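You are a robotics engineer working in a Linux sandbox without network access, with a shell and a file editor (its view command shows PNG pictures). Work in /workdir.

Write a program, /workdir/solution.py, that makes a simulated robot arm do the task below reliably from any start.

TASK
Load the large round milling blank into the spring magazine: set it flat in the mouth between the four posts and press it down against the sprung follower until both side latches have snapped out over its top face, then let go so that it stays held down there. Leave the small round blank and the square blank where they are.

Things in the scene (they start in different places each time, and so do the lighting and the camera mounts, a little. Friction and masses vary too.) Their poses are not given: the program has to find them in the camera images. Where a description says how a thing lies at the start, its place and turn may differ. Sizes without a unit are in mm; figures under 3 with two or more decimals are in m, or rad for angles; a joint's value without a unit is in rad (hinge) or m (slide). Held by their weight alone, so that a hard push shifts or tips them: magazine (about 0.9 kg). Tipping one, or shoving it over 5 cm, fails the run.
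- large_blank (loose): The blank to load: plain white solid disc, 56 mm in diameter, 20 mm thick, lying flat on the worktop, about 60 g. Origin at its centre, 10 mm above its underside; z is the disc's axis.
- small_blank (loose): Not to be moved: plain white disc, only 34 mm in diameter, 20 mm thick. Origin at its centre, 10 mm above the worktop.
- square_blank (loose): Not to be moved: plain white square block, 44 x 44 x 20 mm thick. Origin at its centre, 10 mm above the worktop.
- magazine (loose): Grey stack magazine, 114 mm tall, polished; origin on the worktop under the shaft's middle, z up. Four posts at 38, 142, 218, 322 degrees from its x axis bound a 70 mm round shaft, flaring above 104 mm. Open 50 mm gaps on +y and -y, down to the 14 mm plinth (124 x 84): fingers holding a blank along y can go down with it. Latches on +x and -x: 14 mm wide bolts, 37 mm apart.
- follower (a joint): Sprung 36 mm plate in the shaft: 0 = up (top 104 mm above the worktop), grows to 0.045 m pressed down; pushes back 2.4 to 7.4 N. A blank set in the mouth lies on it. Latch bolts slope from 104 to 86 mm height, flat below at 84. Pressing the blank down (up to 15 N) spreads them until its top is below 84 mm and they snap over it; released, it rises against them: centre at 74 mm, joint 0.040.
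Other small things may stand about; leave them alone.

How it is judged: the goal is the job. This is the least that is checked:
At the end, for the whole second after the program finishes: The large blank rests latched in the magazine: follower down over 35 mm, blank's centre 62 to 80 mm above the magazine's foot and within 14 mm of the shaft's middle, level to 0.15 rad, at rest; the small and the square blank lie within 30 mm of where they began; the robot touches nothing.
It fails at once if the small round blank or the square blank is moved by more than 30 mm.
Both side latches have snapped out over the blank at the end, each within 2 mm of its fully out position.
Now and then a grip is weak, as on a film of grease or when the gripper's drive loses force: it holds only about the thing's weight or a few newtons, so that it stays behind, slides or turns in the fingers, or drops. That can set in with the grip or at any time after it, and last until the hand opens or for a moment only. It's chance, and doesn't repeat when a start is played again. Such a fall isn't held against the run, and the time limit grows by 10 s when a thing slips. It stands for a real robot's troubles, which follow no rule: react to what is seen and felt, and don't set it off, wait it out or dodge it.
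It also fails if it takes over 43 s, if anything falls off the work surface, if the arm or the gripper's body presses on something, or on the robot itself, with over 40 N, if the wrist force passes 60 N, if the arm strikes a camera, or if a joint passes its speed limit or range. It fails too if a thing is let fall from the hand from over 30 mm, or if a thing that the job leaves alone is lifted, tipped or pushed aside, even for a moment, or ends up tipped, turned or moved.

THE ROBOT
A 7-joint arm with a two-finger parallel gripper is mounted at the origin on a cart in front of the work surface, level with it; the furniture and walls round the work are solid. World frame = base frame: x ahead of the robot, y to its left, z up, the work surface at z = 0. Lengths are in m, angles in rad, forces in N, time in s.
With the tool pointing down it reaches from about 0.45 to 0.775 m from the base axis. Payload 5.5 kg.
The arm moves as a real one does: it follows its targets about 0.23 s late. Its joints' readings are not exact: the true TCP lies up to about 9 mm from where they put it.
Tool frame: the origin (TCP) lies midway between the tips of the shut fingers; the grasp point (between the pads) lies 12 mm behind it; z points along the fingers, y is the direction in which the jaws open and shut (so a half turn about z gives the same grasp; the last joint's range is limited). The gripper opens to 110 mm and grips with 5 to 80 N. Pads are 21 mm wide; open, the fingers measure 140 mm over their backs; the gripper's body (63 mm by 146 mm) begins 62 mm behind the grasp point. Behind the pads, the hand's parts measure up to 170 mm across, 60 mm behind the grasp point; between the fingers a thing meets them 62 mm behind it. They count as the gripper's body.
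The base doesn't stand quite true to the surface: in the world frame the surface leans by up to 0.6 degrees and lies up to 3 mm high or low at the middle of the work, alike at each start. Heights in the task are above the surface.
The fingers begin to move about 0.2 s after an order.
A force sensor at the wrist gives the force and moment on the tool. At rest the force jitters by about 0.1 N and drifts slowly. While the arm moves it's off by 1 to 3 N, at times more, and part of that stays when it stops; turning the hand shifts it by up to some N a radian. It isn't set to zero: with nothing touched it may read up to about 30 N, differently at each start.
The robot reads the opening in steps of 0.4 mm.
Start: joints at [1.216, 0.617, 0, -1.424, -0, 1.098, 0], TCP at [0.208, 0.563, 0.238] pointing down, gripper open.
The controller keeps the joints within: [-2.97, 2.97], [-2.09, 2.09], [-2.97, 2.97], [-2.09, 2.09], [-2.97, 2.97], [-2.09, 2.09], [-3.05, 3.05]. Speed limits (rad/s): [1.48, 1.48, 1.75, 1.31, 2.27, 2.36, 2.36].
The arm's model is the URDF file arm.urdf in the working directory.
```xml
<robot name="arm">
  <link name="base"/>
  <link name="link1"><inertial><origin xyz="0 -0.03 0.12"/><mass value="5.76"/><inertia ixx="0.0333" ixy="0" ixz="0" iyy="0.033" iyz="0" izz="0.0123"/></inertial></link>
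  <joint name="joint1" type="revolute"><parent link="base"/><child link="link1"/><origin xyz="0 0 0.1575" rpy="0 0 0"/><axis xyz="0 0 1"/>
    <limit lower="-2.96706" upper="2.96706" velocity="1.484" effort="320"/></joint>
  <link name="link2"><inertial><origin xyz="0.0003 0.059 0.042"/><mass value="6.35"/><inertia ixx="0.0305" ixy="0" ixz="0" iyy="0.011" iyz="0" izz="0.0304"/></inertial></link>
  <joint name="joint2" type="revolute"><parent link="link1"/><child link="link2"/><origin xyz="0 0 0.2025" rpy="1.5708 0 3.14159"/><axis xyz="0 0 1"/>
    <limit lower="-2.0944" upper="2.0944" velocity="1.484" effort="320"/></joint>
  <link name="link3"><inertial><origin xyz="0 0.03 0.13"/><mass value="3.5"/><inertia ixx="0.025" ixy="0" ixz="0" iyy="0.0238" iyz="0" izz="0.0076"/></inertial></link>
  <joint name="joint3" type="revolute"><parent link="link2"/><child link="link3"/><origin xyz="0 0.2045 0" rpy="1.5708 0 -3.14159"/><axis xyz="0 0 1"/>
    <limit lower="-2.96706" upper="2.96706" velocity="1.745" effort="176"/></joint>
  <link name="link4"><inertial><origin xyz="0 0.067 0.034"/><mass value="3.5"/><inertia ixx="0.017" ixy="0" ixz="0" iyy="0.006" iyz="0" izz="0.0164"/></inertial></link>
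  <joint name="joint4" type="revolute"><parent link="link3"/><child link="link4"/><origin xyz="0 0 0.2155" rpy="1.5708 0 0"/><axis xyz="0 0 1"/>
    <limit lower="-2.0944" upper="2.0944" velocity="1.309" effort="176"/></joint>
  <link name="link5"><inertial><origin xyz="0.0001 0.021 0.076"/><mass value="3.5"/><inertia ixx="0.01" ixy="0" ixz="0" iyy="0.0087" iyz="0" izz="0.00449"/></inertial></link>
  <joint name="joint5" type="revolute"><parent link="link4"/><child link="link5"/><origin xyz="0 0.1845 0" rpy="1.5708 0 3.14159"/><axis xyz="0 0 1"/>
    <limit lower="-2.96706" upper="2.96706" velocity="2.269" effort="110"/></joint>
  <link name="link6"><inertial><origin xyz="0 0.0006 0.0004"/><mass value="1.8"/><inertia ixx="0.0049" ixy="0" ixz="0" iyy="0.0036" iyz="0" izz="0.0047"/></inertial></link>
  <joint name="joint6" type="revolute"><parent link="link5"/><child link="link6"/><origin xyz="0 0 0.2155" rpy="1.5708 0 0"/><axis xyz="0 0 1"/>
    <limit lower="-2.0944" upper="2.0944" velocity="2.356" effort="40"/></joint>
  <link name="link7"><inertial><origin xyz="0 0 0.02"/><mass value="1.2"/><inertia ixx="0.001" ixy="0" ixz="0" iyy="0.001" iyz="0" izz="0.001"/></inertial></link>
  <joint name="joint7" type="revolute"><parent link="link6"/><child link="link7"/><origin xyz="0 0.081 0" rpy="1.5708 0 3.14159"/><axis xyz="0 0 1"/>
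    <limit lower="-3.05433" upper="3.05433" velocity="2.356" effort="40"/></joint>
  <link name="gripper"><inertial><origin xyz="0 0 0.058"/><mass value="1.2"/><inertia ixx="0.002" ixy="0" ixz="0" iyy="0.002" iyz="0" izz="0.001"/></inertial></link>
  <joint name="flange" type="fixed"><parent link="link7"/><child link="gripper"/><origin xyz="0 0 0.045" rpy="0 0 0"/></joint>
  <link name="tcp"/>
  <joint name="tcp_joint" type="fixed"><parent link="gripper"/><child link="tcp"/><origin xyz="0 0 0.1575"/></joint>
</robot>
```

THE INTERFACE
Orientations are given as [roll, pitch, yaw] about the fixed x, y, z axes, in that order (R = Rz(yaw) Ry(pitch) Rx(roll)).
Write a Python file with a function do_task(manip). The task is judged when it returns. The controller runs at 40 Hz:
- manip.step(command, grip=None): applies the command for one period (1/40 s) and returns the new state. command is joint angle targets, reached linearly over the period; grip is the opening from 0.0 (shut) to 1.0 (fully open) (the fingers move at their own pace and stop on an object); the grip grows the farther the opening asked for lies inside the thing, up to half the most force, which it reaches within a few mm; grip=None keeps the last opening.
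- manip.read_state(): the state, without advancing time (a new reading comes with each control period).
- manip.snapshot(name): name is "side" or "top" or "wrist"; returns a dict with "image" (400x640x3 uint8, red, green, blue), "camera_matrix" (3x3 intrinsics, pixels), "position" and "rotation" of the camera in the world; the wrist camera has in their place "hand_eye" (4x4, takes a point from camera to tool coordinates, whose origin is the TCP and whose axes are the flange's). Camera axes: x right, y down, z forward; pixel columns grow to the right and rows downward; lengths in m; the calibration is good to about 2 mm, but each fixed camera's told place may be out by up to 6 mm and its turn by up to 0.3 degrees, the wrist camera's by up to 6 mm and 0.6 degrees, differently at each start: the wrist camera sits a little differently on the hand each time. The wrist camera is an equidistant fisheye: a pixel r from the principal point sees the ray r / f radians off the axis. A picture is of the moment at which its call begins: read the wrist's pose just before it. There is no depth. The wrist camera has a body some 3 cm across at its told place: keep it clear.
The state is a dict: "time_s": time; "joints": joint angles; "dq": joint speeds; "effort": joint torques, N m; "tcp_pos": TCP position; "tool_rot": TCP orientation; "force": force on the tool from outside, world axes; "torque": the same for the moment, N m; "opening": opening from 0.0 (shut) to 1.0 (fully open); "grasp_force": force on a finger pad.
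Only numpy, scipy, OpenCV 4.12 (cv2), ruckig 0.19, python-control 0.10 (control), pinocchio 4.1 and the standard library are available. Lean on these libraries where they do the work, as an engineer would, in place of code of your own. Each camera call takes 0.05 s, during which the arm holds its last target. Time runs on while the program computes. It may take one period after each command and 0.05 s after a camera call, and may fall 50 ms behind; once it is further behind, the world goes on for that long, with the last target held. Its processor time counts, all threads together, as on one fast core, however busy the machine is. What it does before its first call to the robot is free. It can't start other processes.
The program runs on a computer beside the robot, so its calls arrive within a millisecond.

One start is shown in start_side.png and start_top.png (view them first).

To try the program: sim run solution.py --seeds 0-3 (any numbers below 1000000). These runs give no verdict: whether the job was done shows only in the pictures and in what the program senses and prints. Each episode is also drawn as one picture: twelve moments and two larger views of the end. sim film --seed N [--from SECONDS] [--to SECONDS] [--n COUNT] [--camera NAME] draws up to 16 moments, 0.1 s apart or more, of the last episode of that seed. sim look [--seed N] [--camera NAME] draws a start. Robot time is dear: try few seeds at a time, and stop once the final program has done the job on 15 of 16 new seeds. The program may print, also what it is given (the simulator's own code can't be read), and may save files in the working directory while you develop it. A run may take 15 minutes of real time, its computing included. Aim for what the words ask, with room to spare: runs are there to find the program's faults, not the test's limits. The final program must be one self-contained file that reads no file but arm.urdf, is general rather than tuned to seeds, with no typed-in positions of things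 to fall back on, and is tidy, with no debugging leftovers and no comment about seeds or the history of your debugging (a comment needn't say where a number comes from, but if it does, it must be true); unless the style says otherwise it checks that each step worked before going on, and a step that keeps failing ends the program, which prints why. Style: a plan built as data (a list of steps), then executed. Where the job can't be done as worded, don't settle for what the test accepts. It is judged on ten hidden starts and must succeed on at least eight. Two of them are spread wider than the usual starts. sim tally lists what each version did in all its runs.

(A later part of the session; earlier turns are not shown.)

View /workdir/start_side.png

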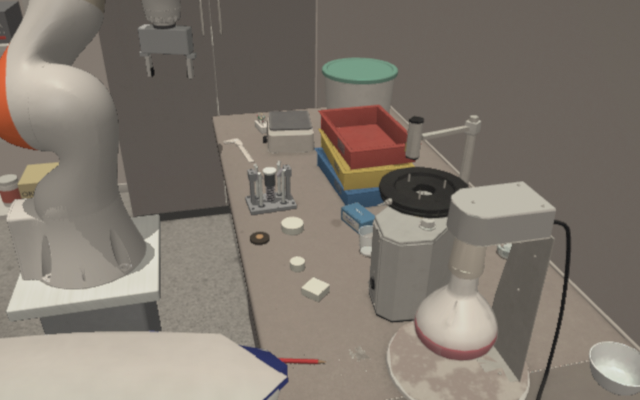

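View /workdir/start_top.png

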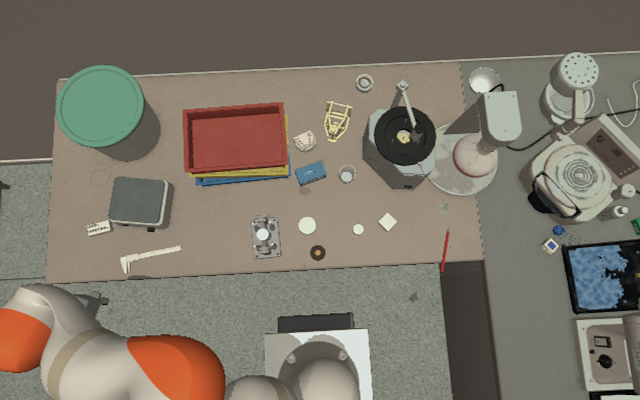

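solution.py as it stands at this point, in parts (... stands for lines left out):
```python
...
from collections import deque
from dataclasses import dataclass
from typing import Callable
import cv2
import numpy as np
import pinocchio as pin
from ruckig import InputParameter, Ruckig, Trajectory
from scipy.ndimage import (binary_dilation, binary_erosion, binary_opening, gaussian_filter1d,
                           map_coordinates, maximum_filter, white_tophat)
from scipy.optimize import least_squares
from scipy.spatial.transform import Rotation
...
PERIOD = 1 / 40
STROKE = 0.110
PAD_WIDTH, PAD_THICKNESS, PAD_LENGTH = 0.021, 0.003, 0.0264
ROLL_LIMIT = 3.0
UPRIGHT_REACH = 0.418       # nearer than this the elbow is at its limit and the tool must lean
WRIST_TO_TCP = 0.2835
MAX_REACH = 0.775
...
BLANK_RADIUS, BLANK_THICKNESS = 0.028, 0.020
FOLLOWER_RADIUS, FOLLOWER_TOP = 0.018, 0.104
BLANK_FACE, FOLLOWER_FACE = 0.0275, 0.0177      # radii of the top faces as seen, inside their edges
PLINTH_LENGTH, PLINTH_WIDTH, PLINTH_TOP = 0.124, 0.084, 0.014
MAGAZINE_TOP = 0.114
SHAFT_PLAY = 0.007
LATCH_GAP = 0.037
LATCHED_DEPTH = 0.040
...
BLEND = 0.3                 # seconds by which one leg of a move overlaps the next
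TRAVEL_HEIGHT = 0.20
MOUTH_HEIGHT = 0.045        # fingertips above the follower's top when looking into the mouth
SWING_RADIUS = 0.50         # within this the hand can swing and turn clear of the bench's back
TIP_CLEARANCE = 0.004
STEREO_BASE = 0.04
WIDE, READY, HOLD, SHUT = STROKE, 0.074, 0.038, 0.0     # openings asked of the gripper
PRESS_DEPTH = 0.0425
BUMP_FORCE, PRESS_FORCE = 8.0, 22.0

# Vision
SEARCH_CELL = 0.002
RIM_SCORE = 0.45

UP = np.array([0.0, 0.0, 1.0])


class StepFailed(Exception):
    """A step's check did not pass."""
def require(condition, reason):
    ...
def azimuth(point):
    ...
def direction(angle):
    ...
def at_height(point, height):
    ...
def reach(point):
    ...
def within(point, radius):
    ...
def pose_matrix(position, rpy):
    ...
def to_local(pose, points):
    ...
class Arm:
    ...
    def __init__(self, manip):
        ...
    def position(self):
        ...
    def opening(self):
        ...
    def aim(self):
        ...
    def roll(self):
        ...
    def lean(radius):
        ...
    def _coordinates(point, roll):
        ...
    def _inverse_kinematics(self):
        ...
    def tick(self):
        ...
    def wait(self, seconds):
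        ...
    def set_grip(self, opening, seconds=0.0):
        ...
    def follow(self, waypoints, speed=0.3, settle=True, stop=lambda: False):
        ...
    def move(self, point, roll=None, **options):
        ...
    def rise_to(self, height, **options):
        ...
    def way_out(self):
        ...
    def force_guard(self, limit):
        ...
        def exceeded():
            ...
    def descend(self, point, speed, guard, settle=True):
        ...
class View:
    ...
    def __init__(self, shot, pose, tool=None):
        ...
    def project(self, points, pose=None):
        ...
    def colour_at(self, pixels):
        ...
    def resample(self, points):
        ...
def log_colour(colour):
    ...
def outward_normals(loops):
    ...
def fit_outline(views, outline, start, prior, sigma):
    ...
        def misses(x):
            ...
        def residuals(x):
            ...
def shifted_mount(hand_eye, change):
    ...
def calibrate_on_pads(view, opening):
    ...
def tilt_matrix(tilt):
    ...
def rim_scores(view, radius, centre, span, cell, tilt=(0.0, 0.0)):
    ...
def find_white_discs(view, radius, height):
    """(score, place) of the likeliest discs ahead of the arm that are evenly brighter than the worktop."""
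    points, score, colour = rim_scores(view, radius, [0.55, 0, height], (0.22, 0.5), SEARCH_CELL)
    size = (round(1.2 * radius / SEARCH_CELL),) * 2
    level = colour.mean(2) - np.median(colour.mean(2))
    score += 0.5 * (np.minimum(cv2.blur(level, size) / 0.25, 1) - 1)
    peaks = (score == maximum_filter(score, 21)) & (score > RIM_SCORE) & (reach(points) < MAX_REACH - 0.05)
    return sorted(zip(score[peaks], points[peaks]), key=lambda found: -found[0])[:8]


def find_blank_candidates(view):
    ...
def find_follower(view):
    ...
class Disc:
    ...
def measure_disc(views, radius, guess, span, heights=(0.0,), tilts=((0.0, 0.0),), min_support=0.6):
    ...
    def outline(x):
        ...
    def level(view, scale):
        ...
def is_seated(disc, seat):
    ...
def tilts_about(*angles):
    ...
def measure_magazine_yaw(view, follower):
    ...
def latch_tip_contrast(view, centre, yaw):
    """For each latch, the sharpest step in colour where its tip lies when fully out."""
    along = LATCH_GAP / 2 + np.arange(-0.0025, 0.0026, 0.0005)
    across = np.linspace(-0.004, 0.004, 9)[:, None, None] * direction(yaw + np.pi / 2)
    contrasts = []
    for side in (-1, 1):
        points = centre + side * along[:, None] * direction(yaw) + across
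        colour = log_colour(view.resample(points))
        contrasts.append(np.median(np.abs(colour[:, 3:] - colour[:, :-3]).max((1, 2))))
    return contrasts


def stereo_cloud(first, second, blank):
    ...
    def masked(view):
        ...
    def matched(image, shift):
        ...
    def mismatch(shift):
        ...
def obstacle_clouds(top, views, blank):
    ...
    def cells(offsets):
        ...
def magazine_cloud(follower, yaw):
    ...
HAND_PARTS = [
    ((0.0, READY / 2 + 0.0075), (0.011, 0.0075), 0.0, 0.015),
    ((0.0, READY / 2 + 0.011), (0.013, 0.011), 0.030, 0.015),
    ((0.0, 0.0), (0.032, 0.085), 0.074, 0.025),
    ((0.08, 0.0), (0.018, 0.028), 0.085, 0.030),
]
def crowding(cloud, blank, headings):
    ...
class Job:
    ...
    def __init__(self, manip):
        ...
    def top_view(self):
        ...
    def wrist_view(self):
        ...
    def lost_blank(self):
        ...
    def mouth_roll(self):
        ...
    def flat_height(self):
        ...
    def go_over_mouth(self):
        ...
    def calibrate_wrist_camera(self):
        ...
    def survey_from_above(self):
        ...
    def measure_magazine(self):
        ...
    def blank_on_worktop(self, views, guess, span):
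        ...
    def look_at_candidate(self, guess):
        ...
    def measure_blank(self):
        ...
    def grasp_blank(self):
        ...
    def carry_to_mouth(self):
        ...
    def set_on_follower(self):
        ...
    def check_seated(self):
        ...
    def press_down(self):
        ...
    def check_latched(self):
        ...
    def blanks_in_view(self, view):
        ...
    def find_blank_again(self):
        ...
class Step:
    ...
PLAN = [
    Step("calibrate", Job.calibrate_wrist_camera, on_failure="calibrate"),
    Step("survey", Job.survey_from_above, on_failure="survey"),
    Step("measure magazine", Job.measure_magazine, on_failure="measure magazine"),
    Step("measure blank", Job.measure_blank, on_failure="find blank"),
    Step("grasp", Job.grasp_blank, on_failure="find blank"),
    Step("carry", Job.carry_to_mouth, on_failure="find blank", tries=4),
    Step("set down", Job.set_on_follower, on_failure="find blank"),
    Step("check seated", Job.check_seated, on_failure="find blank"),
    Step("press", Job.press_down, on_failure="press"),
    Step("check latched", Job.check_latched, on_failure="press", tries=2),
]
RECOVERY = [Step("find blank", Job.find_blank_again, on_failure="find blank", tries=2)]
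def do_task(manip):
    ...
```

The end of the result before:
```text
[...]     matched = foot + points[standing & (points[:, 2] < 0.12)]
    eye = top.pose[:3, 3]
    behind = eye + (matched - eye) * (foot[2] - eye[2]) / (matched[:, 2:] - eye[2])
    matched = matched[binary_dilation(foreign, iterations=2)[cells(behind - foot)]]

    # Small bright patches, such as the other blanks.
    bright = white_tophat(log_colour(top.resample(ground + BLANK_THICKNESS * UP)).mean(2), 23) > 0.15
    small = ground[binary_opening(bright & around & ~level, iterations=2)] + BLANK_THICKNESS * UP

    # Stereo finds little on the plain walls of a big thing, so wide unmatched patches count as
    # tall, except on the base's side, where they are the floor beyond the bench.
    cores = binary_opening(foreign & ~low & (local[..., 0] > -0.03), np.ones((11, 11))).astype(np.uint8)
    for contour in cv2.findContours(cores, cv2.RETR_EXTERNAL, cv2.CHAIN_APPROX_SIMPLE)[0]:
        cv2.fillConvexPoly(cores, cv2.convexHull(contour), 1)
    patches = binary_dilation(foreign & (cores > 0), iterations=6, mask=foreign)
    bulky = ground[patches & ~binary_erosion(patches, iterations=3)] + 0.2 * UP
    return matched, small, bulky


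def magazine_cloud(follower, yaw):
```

```bash
cd /workdir; python3 - <<'E'
s=open('solution.py').read()
def rep(a,b):
    global s
    assert s.count(a)==1,(a,s.count(a)); s=s.replace(a,b)
rep("that are evenly brighter","that are brighter")
rep("[0.55, 0, height], (0.22, 0.5), SEARCH_CELL)","at_height(SEARCH_MIDDLE, height), SEARCH_SPAN, SEARCH_CELL)")
rep("SEARCH_CELL = 0.002\n","SEARCH_MIDDLE, SEARCH_SPAN = (0.55, 0.0), (0.22, 0.5)   # the space the arm can work in\nSEARCH_CELL = 0.002\n")
rep("np.arange(-0.0025, 0.0026, 0.0005)","np.linspace(-0.002, 0.002, 9)")
open('solution.py','w').write(s)
E
md5sum solution.py; sim run solution.py --seeds 2000-2007
```

```text
3383c0ece0964318e200ed301e164a67  solution.py
seed 2000: ran (24.62 s, 0.52 s of it while the program computed)
  peaks (forces smoothed over 0.04 s; joint_speed as a share of its limit): {'wrist_N': 15.1, 'joint_speed': 0.76}
  printed:
    The blank is latched in the magazine.
seed 2001: ran (25.97 s, 0.52 s of it while the program computed)
  peaks (forces smoothed over 0.04 s; joint_speed as a share of its limit): {'wrist_N': 14.59, 'joint_speed': 0.76}
  printed:
    The blank is latched in the magazine.
seed 2002: ran (24.88 s, 0.66 s of it while the program computed)
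  peaks (forces smoothed over 0.04 s; joint_speed as a share of its limit): {'wrist_N': 13.91, 'joint_speed': 0.76}
  printed:
    The blank is latched in the magazine.
seed 2003: ran (25.09 s, 0.54 s of it while the program computed)
  peaks (forces smoothed over 0.04 s; joint_speed as a share of its limit): {'wrist_N': 14.92, 'joint_speed': 0.76}
  printed:
    The blank is latched in the magazine.
seed 2004: ran (24.72 s, 0.35 s of it while the program computed)
  peaks (forces smoothed over 0.04 s; joint_speed as a share of its limit): {'wrist_N': 16.4, 'joint_speed': 0.76}
  printed:
    The blank is latched in the magazine.
seed 2005: ran (25.57 s, 0.59 s of it while the program computed)
  peaks (forces smoothed over 0.04 s; joint_speed as a share of its limit): {'wrist_N': 13.81, 'joint_speed': 0.76}
  printed:
    The blank is latched in the magazine.
seed 2006: ran (31.33 s, 0.53 s of it while the program computed)
  peaks (forces smoothed over 0.04 s; joint_speed as a share of its limit): {'wrist_N': 14.54, 'joint_speed': 0.76}
  printed:
    The blank is latched in the magazine.
seed 2007: ran (25.54 s, 0.39 s of it while the program computed)
  peaks (forces smoothed over 0.04 s; joint_speed as a share of its limit): {'wrist_N': 15.32, 'joint_speed': 0.76}
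  printed:
    The blank is latched in the magazine.
seed 2000 drawn, picture: /workdir/pics/film_32_2000.png
seed 2001 drawn, picture: /workdir/pics/film_32_2001.png
seed 2002 drawn, picture: /workdir/pics/film_32_2002.png
seed 2003 drawn, picture: /workdir/pics/film_32_2003.png
seed 2004 drawn, picture: /workdir/pics/film_32_2004.png
seed 2005 drawn, picture: /workdir/pics/film_32_2005.png
seed 2006 drawn, picture: /workdir/pics/film_32_2006.png
seed 2007 drawn, picture: /workdir/pics/film_32_2007.png
8 run
```

```bash
cd /workdir; sim run solution.py --seeds 2008-2015 | grep -v drawn; python3 - <<'E'
import cv2,glob,numpy as np
W=[];T=[]
for s in range(2000,2016):
    im=cv2.imread(glob.glob(f'pics/film_*_{s}.png')[0]); h=im.shape[0]
    w=im[675:,:600][100:400,150:450].copy(); t=im[675:,600:][130:330,130:490].copy()
    for x in(w,t): cv2.putText(x,str(s),(3,15),0,.5,(0,255,0),2)
    W.append(w);T.append(t)
cv2.imwrite('m.png',cv2.resize(np.vstack([np.hstack(W[i:i+4]) for i in range(0,16,4)]),None,fx=1.4,fy=1.4,interpolation=cv2.INTER_CUBIC))
E
```

View /workdir/m.png

```text
seed 2008: ran (24.99 s, 0.44 s of it while the program computed)
  peaks (forces smoothed over 0.04 s; joint_speed as a share of its limit): {'wrist_N': 12.2, 'joint_speed': 0.76}
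  printed:
    The blank is latched in the magazine.
seed 2009: ran (25.12 s, 0.53 s of it while the program computed)
  peaks (forces smoothed over 0.04 s; joint_speed as a share of its limit): {'wrist_N': 14.33, 'joint_speed': 0.76}
  printed:
    The blank is latched in the magazine.
seed 2010: ran (25.69 s, 0.77 s of it while the program computed)
  peaks (forces smoothed over 0.04 s; joint_speed as a share of its limit): {'wrist_N': 13.72, 'joint_speed': 0.76}
  printed:
    The blank is latched in the magazine.
seed 2011: ran (24.92 s, 0.47 s of it while the program computed)
  peaks (forces smoothed over 0.04 s; joint_speed as a share of its limit): {'wrist_N': 13.81, 'joint_speed': 0.76}
  printed:
    The blank is latched in the magazine.
seed 2012: ran (24.75 s, 0.28 s of it while the program computed)
  peaks (forces smoothed over 0.04 s; joint_speed as a share of its limit): {'wrist_N': 12.78, 'joint_speed': 0.76}
  printed:
    The blank is latched in the magazine.
seed 2013: ran (26.07 s, 0.4 s of it while the program computed)
  peaks (forces smoothed over 0.04 s; joint_speed as a share of its limit): {'wrist_N': 17.43, 'joint_speed': 0.76}
  printed:
    The blank is latched in the magazine.
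seed 2014: ran (25.11 s, 0.56 s of it while the program computed)
  peaks (forces smoothed over 0.04 s; joint_speed as a share of its limit): {'wrist_N': 14.06, 'joint_speed': 0.76}
  printed:
    The blank is latched in the magazine.
seed 2015: ran (25.66 s, 0.53 s of it while the program computed)
  peaks (forces smoothed over 0.04 s; joint_speed as a share of its limit): {'wrist_N': 13.39, 'joint_speed': 0.76}
  printed:
    The blank is latched in the magazine.
8 run
```

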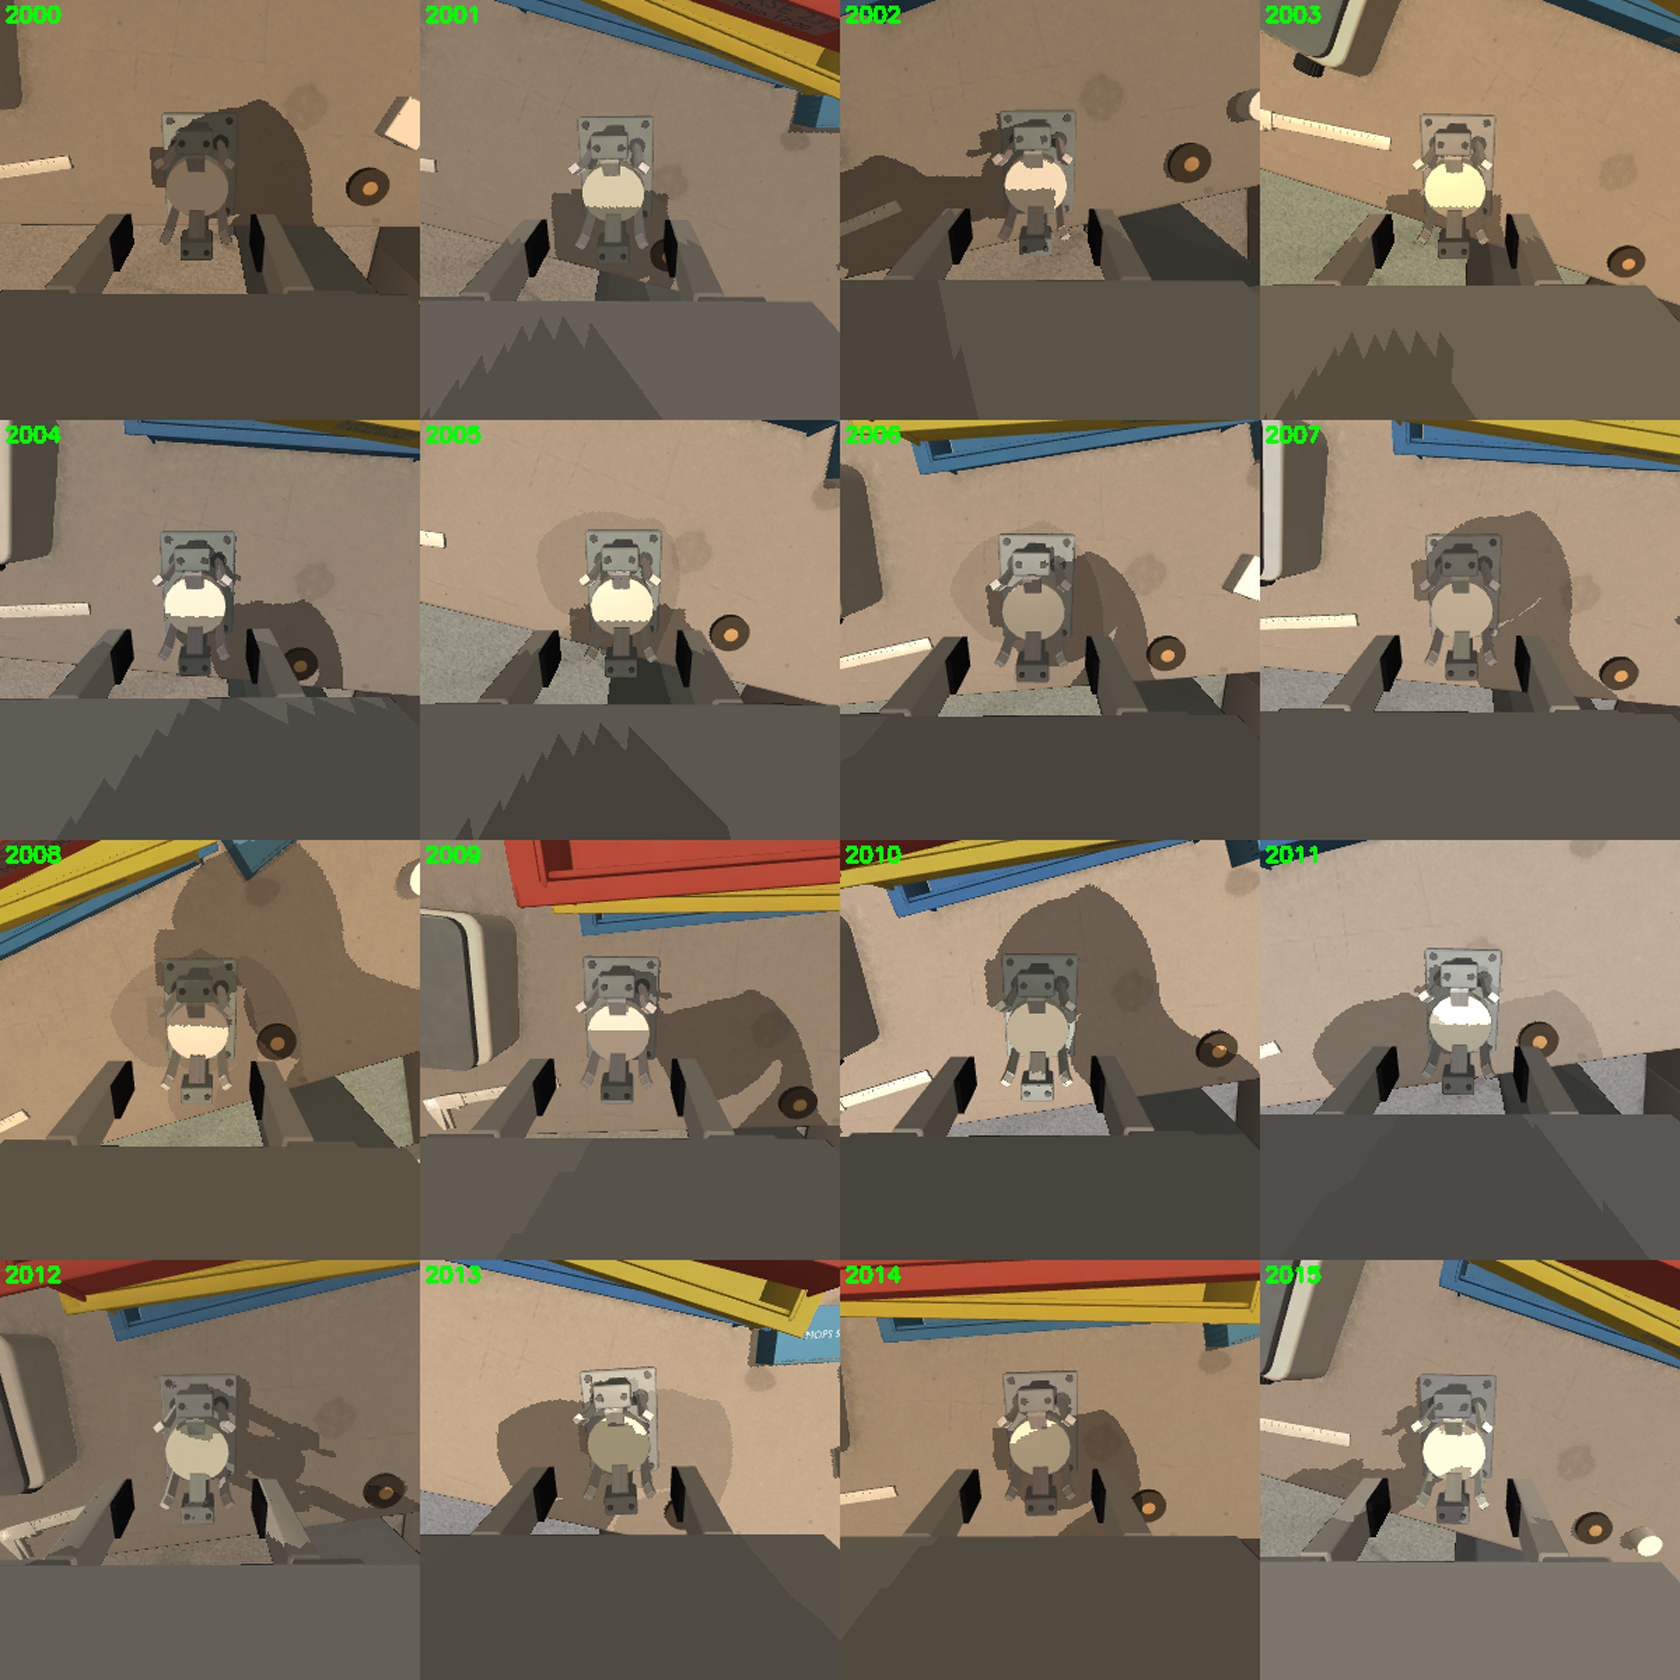

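```bash
cd /workdir; sim tally; md5sum solution.py; python3 - <<'E'
import cv2,glob,numpy as np
o=[]
for s in range(2000,2016):
    im=cv2.imread(glob.glob(f'pics/film_*_{s}.png')[0])
    a=im[0:225,0:300][75:195,95:205]; b=im[450:675,900:1200][75:195,95:205]
    x=cv2.resize(np.hstack([a,b]),None,fx=2,fy=2,interpolation=cv2.INTER_CUBIC); cv2.putText(x,str(s),(3,235),0,.6,(0,255,0),2); o.append(x)
cv2.imwrite('m.png',np.vstack([np.hstack(o[i:i+4]) for i in range(0,16,4)]))
E
```

View /workdir/m.png

```text
version 1, dev/p0.py: 1 runs, on seeds 1; peak wrist force 0 N, highest fall 0 mm, largest shift of a thing to be left alone 0 mm
version 2, dev/p1.py: 1 runs, on seeds 23; peak wrist force 2 N, highest fall 0 mm, largest shift of a thing to be left alone 0 mm
version 3, dev/p2.py: 1 runs, on seeds 9; peak wrist force 2 N, highest fall 0 mm, largest shift of a thing to be left alone 0 mm
version 4, dev/run.py: 1 runs, on seeds 23; peak wrist force 14 N, highest fall 0 mm, largest shift of a thing to be left alone 0 mm
version 5, dev/run.py: 3 runs, on seeds 9,12,44; peak wrist force 15 N, highest fall 0 mm, largest shift of a thing to be left alone 0 mm
version 6, dev/run.py: 6 runs, on seeds 25,30,38,43,52,57; peak wrist force 44 N, highest fall 0 mm, largest shift of a thing to be left alone 0 mm
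version 7, dev/run.py: 3 runs, on seeds 30,38,57; peak wrist force 15 N, highest fall 0 mm, largest shift of a thing to be left alone 0 mm
version 8, dev/run.py: 6 runs, on seeds 9,100-104; peak wrist force 15 N, highest fall 0 mm, largest shift of a thing to be left alone 0 mm
version 9, dev/runa.py: 1 runs, on seeds 104; peak wrist force 14 N, highest fall 46 mm, largest shift of a thing to be left alone 0 mm
version 10, dev/runb.py: 1 runs, on seeds 101; peak wrist force 4 N, highest fall 1 mm, largest shift of a thing to be left alone 0 mm
version 11, solution.py as it stands: 16 runs, on seeds 2000-2015; peak wrist force 17 N, highest fall 1 mm, largest shift of a thing to be left alone 0 mm
3383c0ece0964318e200ed301e164a67  solution.py
```

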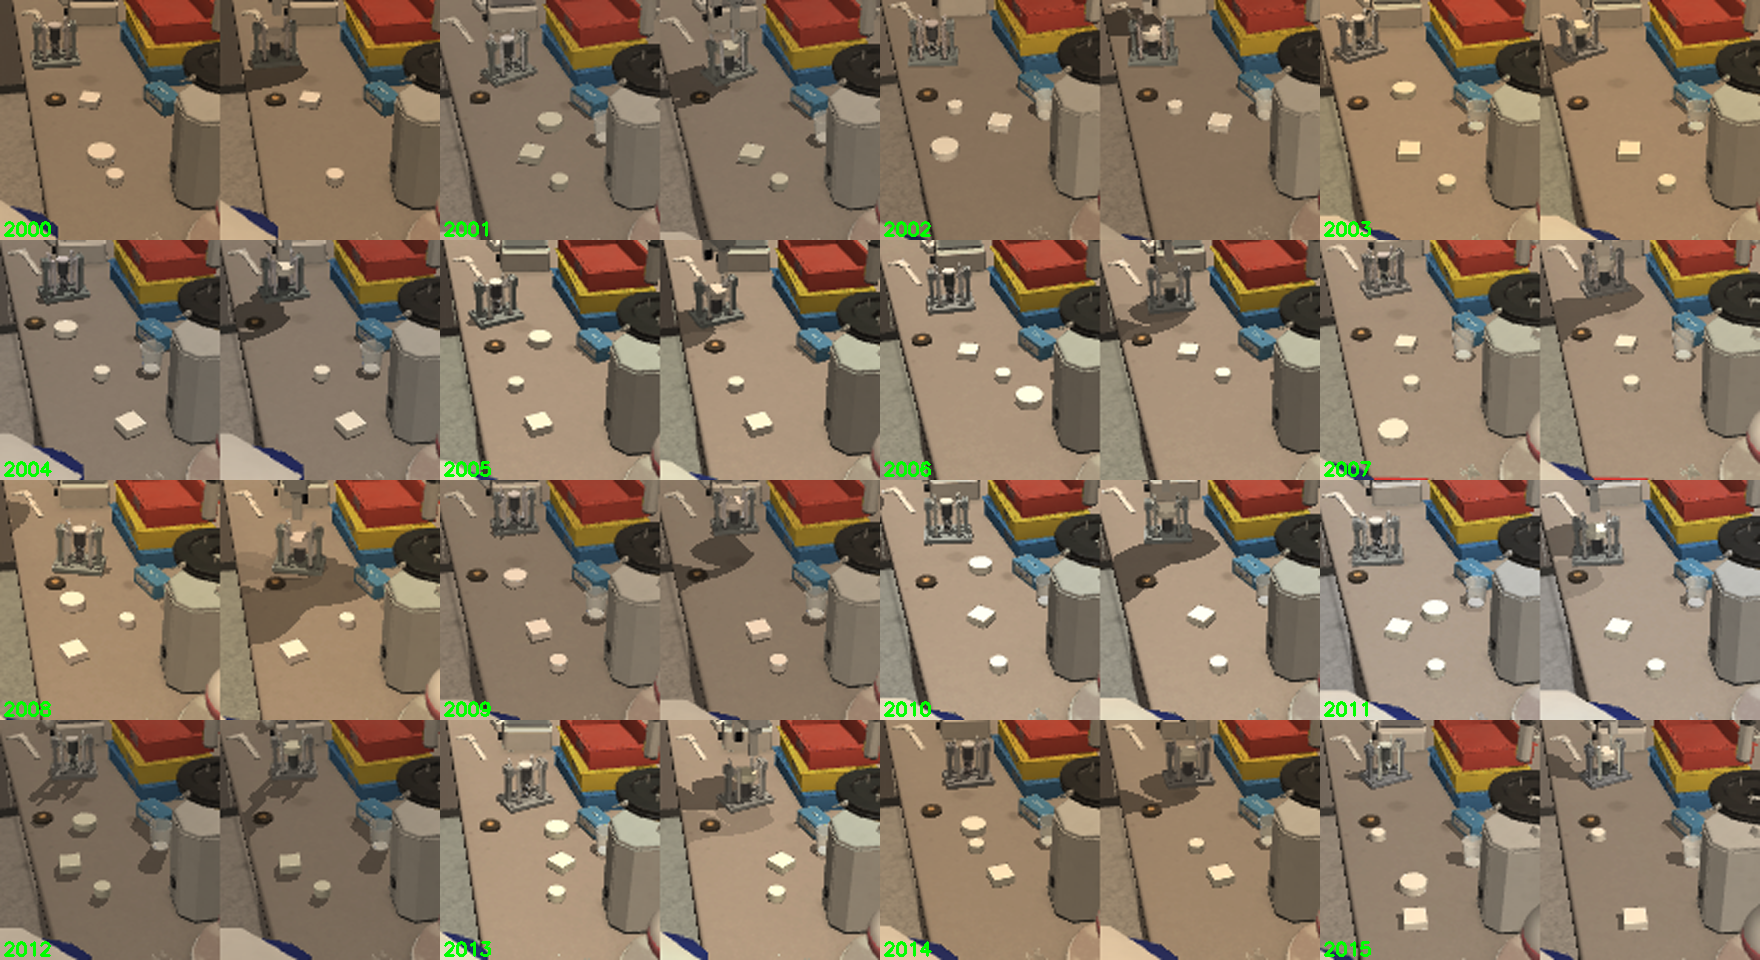

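```bash
cd /workdir; python3 - <<'E'
import pickle,glob
d=pickle.load(open(glob.glob('dev/rec/*78367018.pkl')[0],'rb'))
for l in d['log'][::6]:
    if 11.7<l['time_s']<18.3: print(l['step'],round(l['time_s'],2),(l['tcp_pos']*1e3).round(),round(l['opening']*110,1),round(l['grasp_force']))
print([(round(l['time_s'],2),round(l['grasp_force'])) for l in d['log'] if l['step'] in('carry','set down') and l['g']<.4 and l['grasp_force']<35])
E
sim film --seed 104 --from 16.6 --to 18.9 --n 12
```

```text
grasp 11.71 [ 407. -124.    9.] 55.2 40
grasp 11.86 [ 407. -124.    9.] 55.2 40
carry 12.01 [ 407. -124.    9.] 55.2 40
carry 12.16 [ 406. -124.   13.] 55.2 40
carry 12.31 [ 407. -124.   27.] 55.2 40
carry 12.46 [ 407. -124.   55.] 55.2 40
carry 12.61 [ 408. -124.   89.] 55.2 40
carry 12.76 [ 408. -124.  125.] 55.2 40
carry 12.91 [ 408. -124.  159.] 55.2 40
carry 13.06 [ 411. -122.  182.] 55.2 40
carry 13.21 [ 421. -111.  189.] 55.2 40
carry 13.36 [437. -87. 189.] 55.2 40
carry 13.51 [453. -54. 186.] 55.2 40
carry 13.66 [467. -17. 182.] 55.2 40
carry 13.81 [478.  24. 178.] 55.2 40
carry 13.96 [485.  66. 174.] 55.2 40
carry 14.11 [489. 110. 169.] 55.2 40
carry 14.26 [490. 151. 165.] 55.2 40
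carry 14.41 [491. 178. 160.] 55.2 40
carry 14.56 [492. 190. 158.] 55.2 40
carry 14.71 [492. 194. 157.] 55.2 40
carry 14.86 [492. 195. 157.] 55.2 40
set down 15.01 [492. 195. 157.] 55.2 40
set down 15.16 [492. 193. 156.] 55.2 40
set down 15.31 [492. 184. 156.] 55.2 40
set down 15.46 [491. 177. 157.] 55.2 40
set down 15.61 [491. 174. 156.] 55.2 40
set down 15.76 [491. 173. 156.] 55.2 40
set down 15.91 [491. 173. 155.] 55.2 40
set down 16.06 [491. 173. 151.] 55.2 40
set down 16.21 [491. 173. 145.] 55.2 40
set down 16.36 [491. 173. 139.] 55.2 40
set down 16.51 [491. 173. 134.] 55.2 40
set down 16.66 [491. 173. 130.] 55.2 40
set down 16.81 [491. 173. 129.] 55.2 40
set down 16.96 [491. 173. 129.] 55.2 40
set down 17.11 [491. 173. 129.] 72.7 0
set down 17.26 [491. 173. 129.] 73.8 0
set down 17.41 [491. 173. 129.] 74.2 0
set down 17.56 [491. 173. 132.] 74.2 0
set down 17.71 [491. 173. 142.] 74.2 0
set down 17.86 [491. 173. 153.] 74.2 0
set down 18.01 [491. 173. 158.] 74.2 0
check seated 18.16 [491. 173. 159.] 74.2 0
[]
picture: /workdir/pics/part_1_104.png
```

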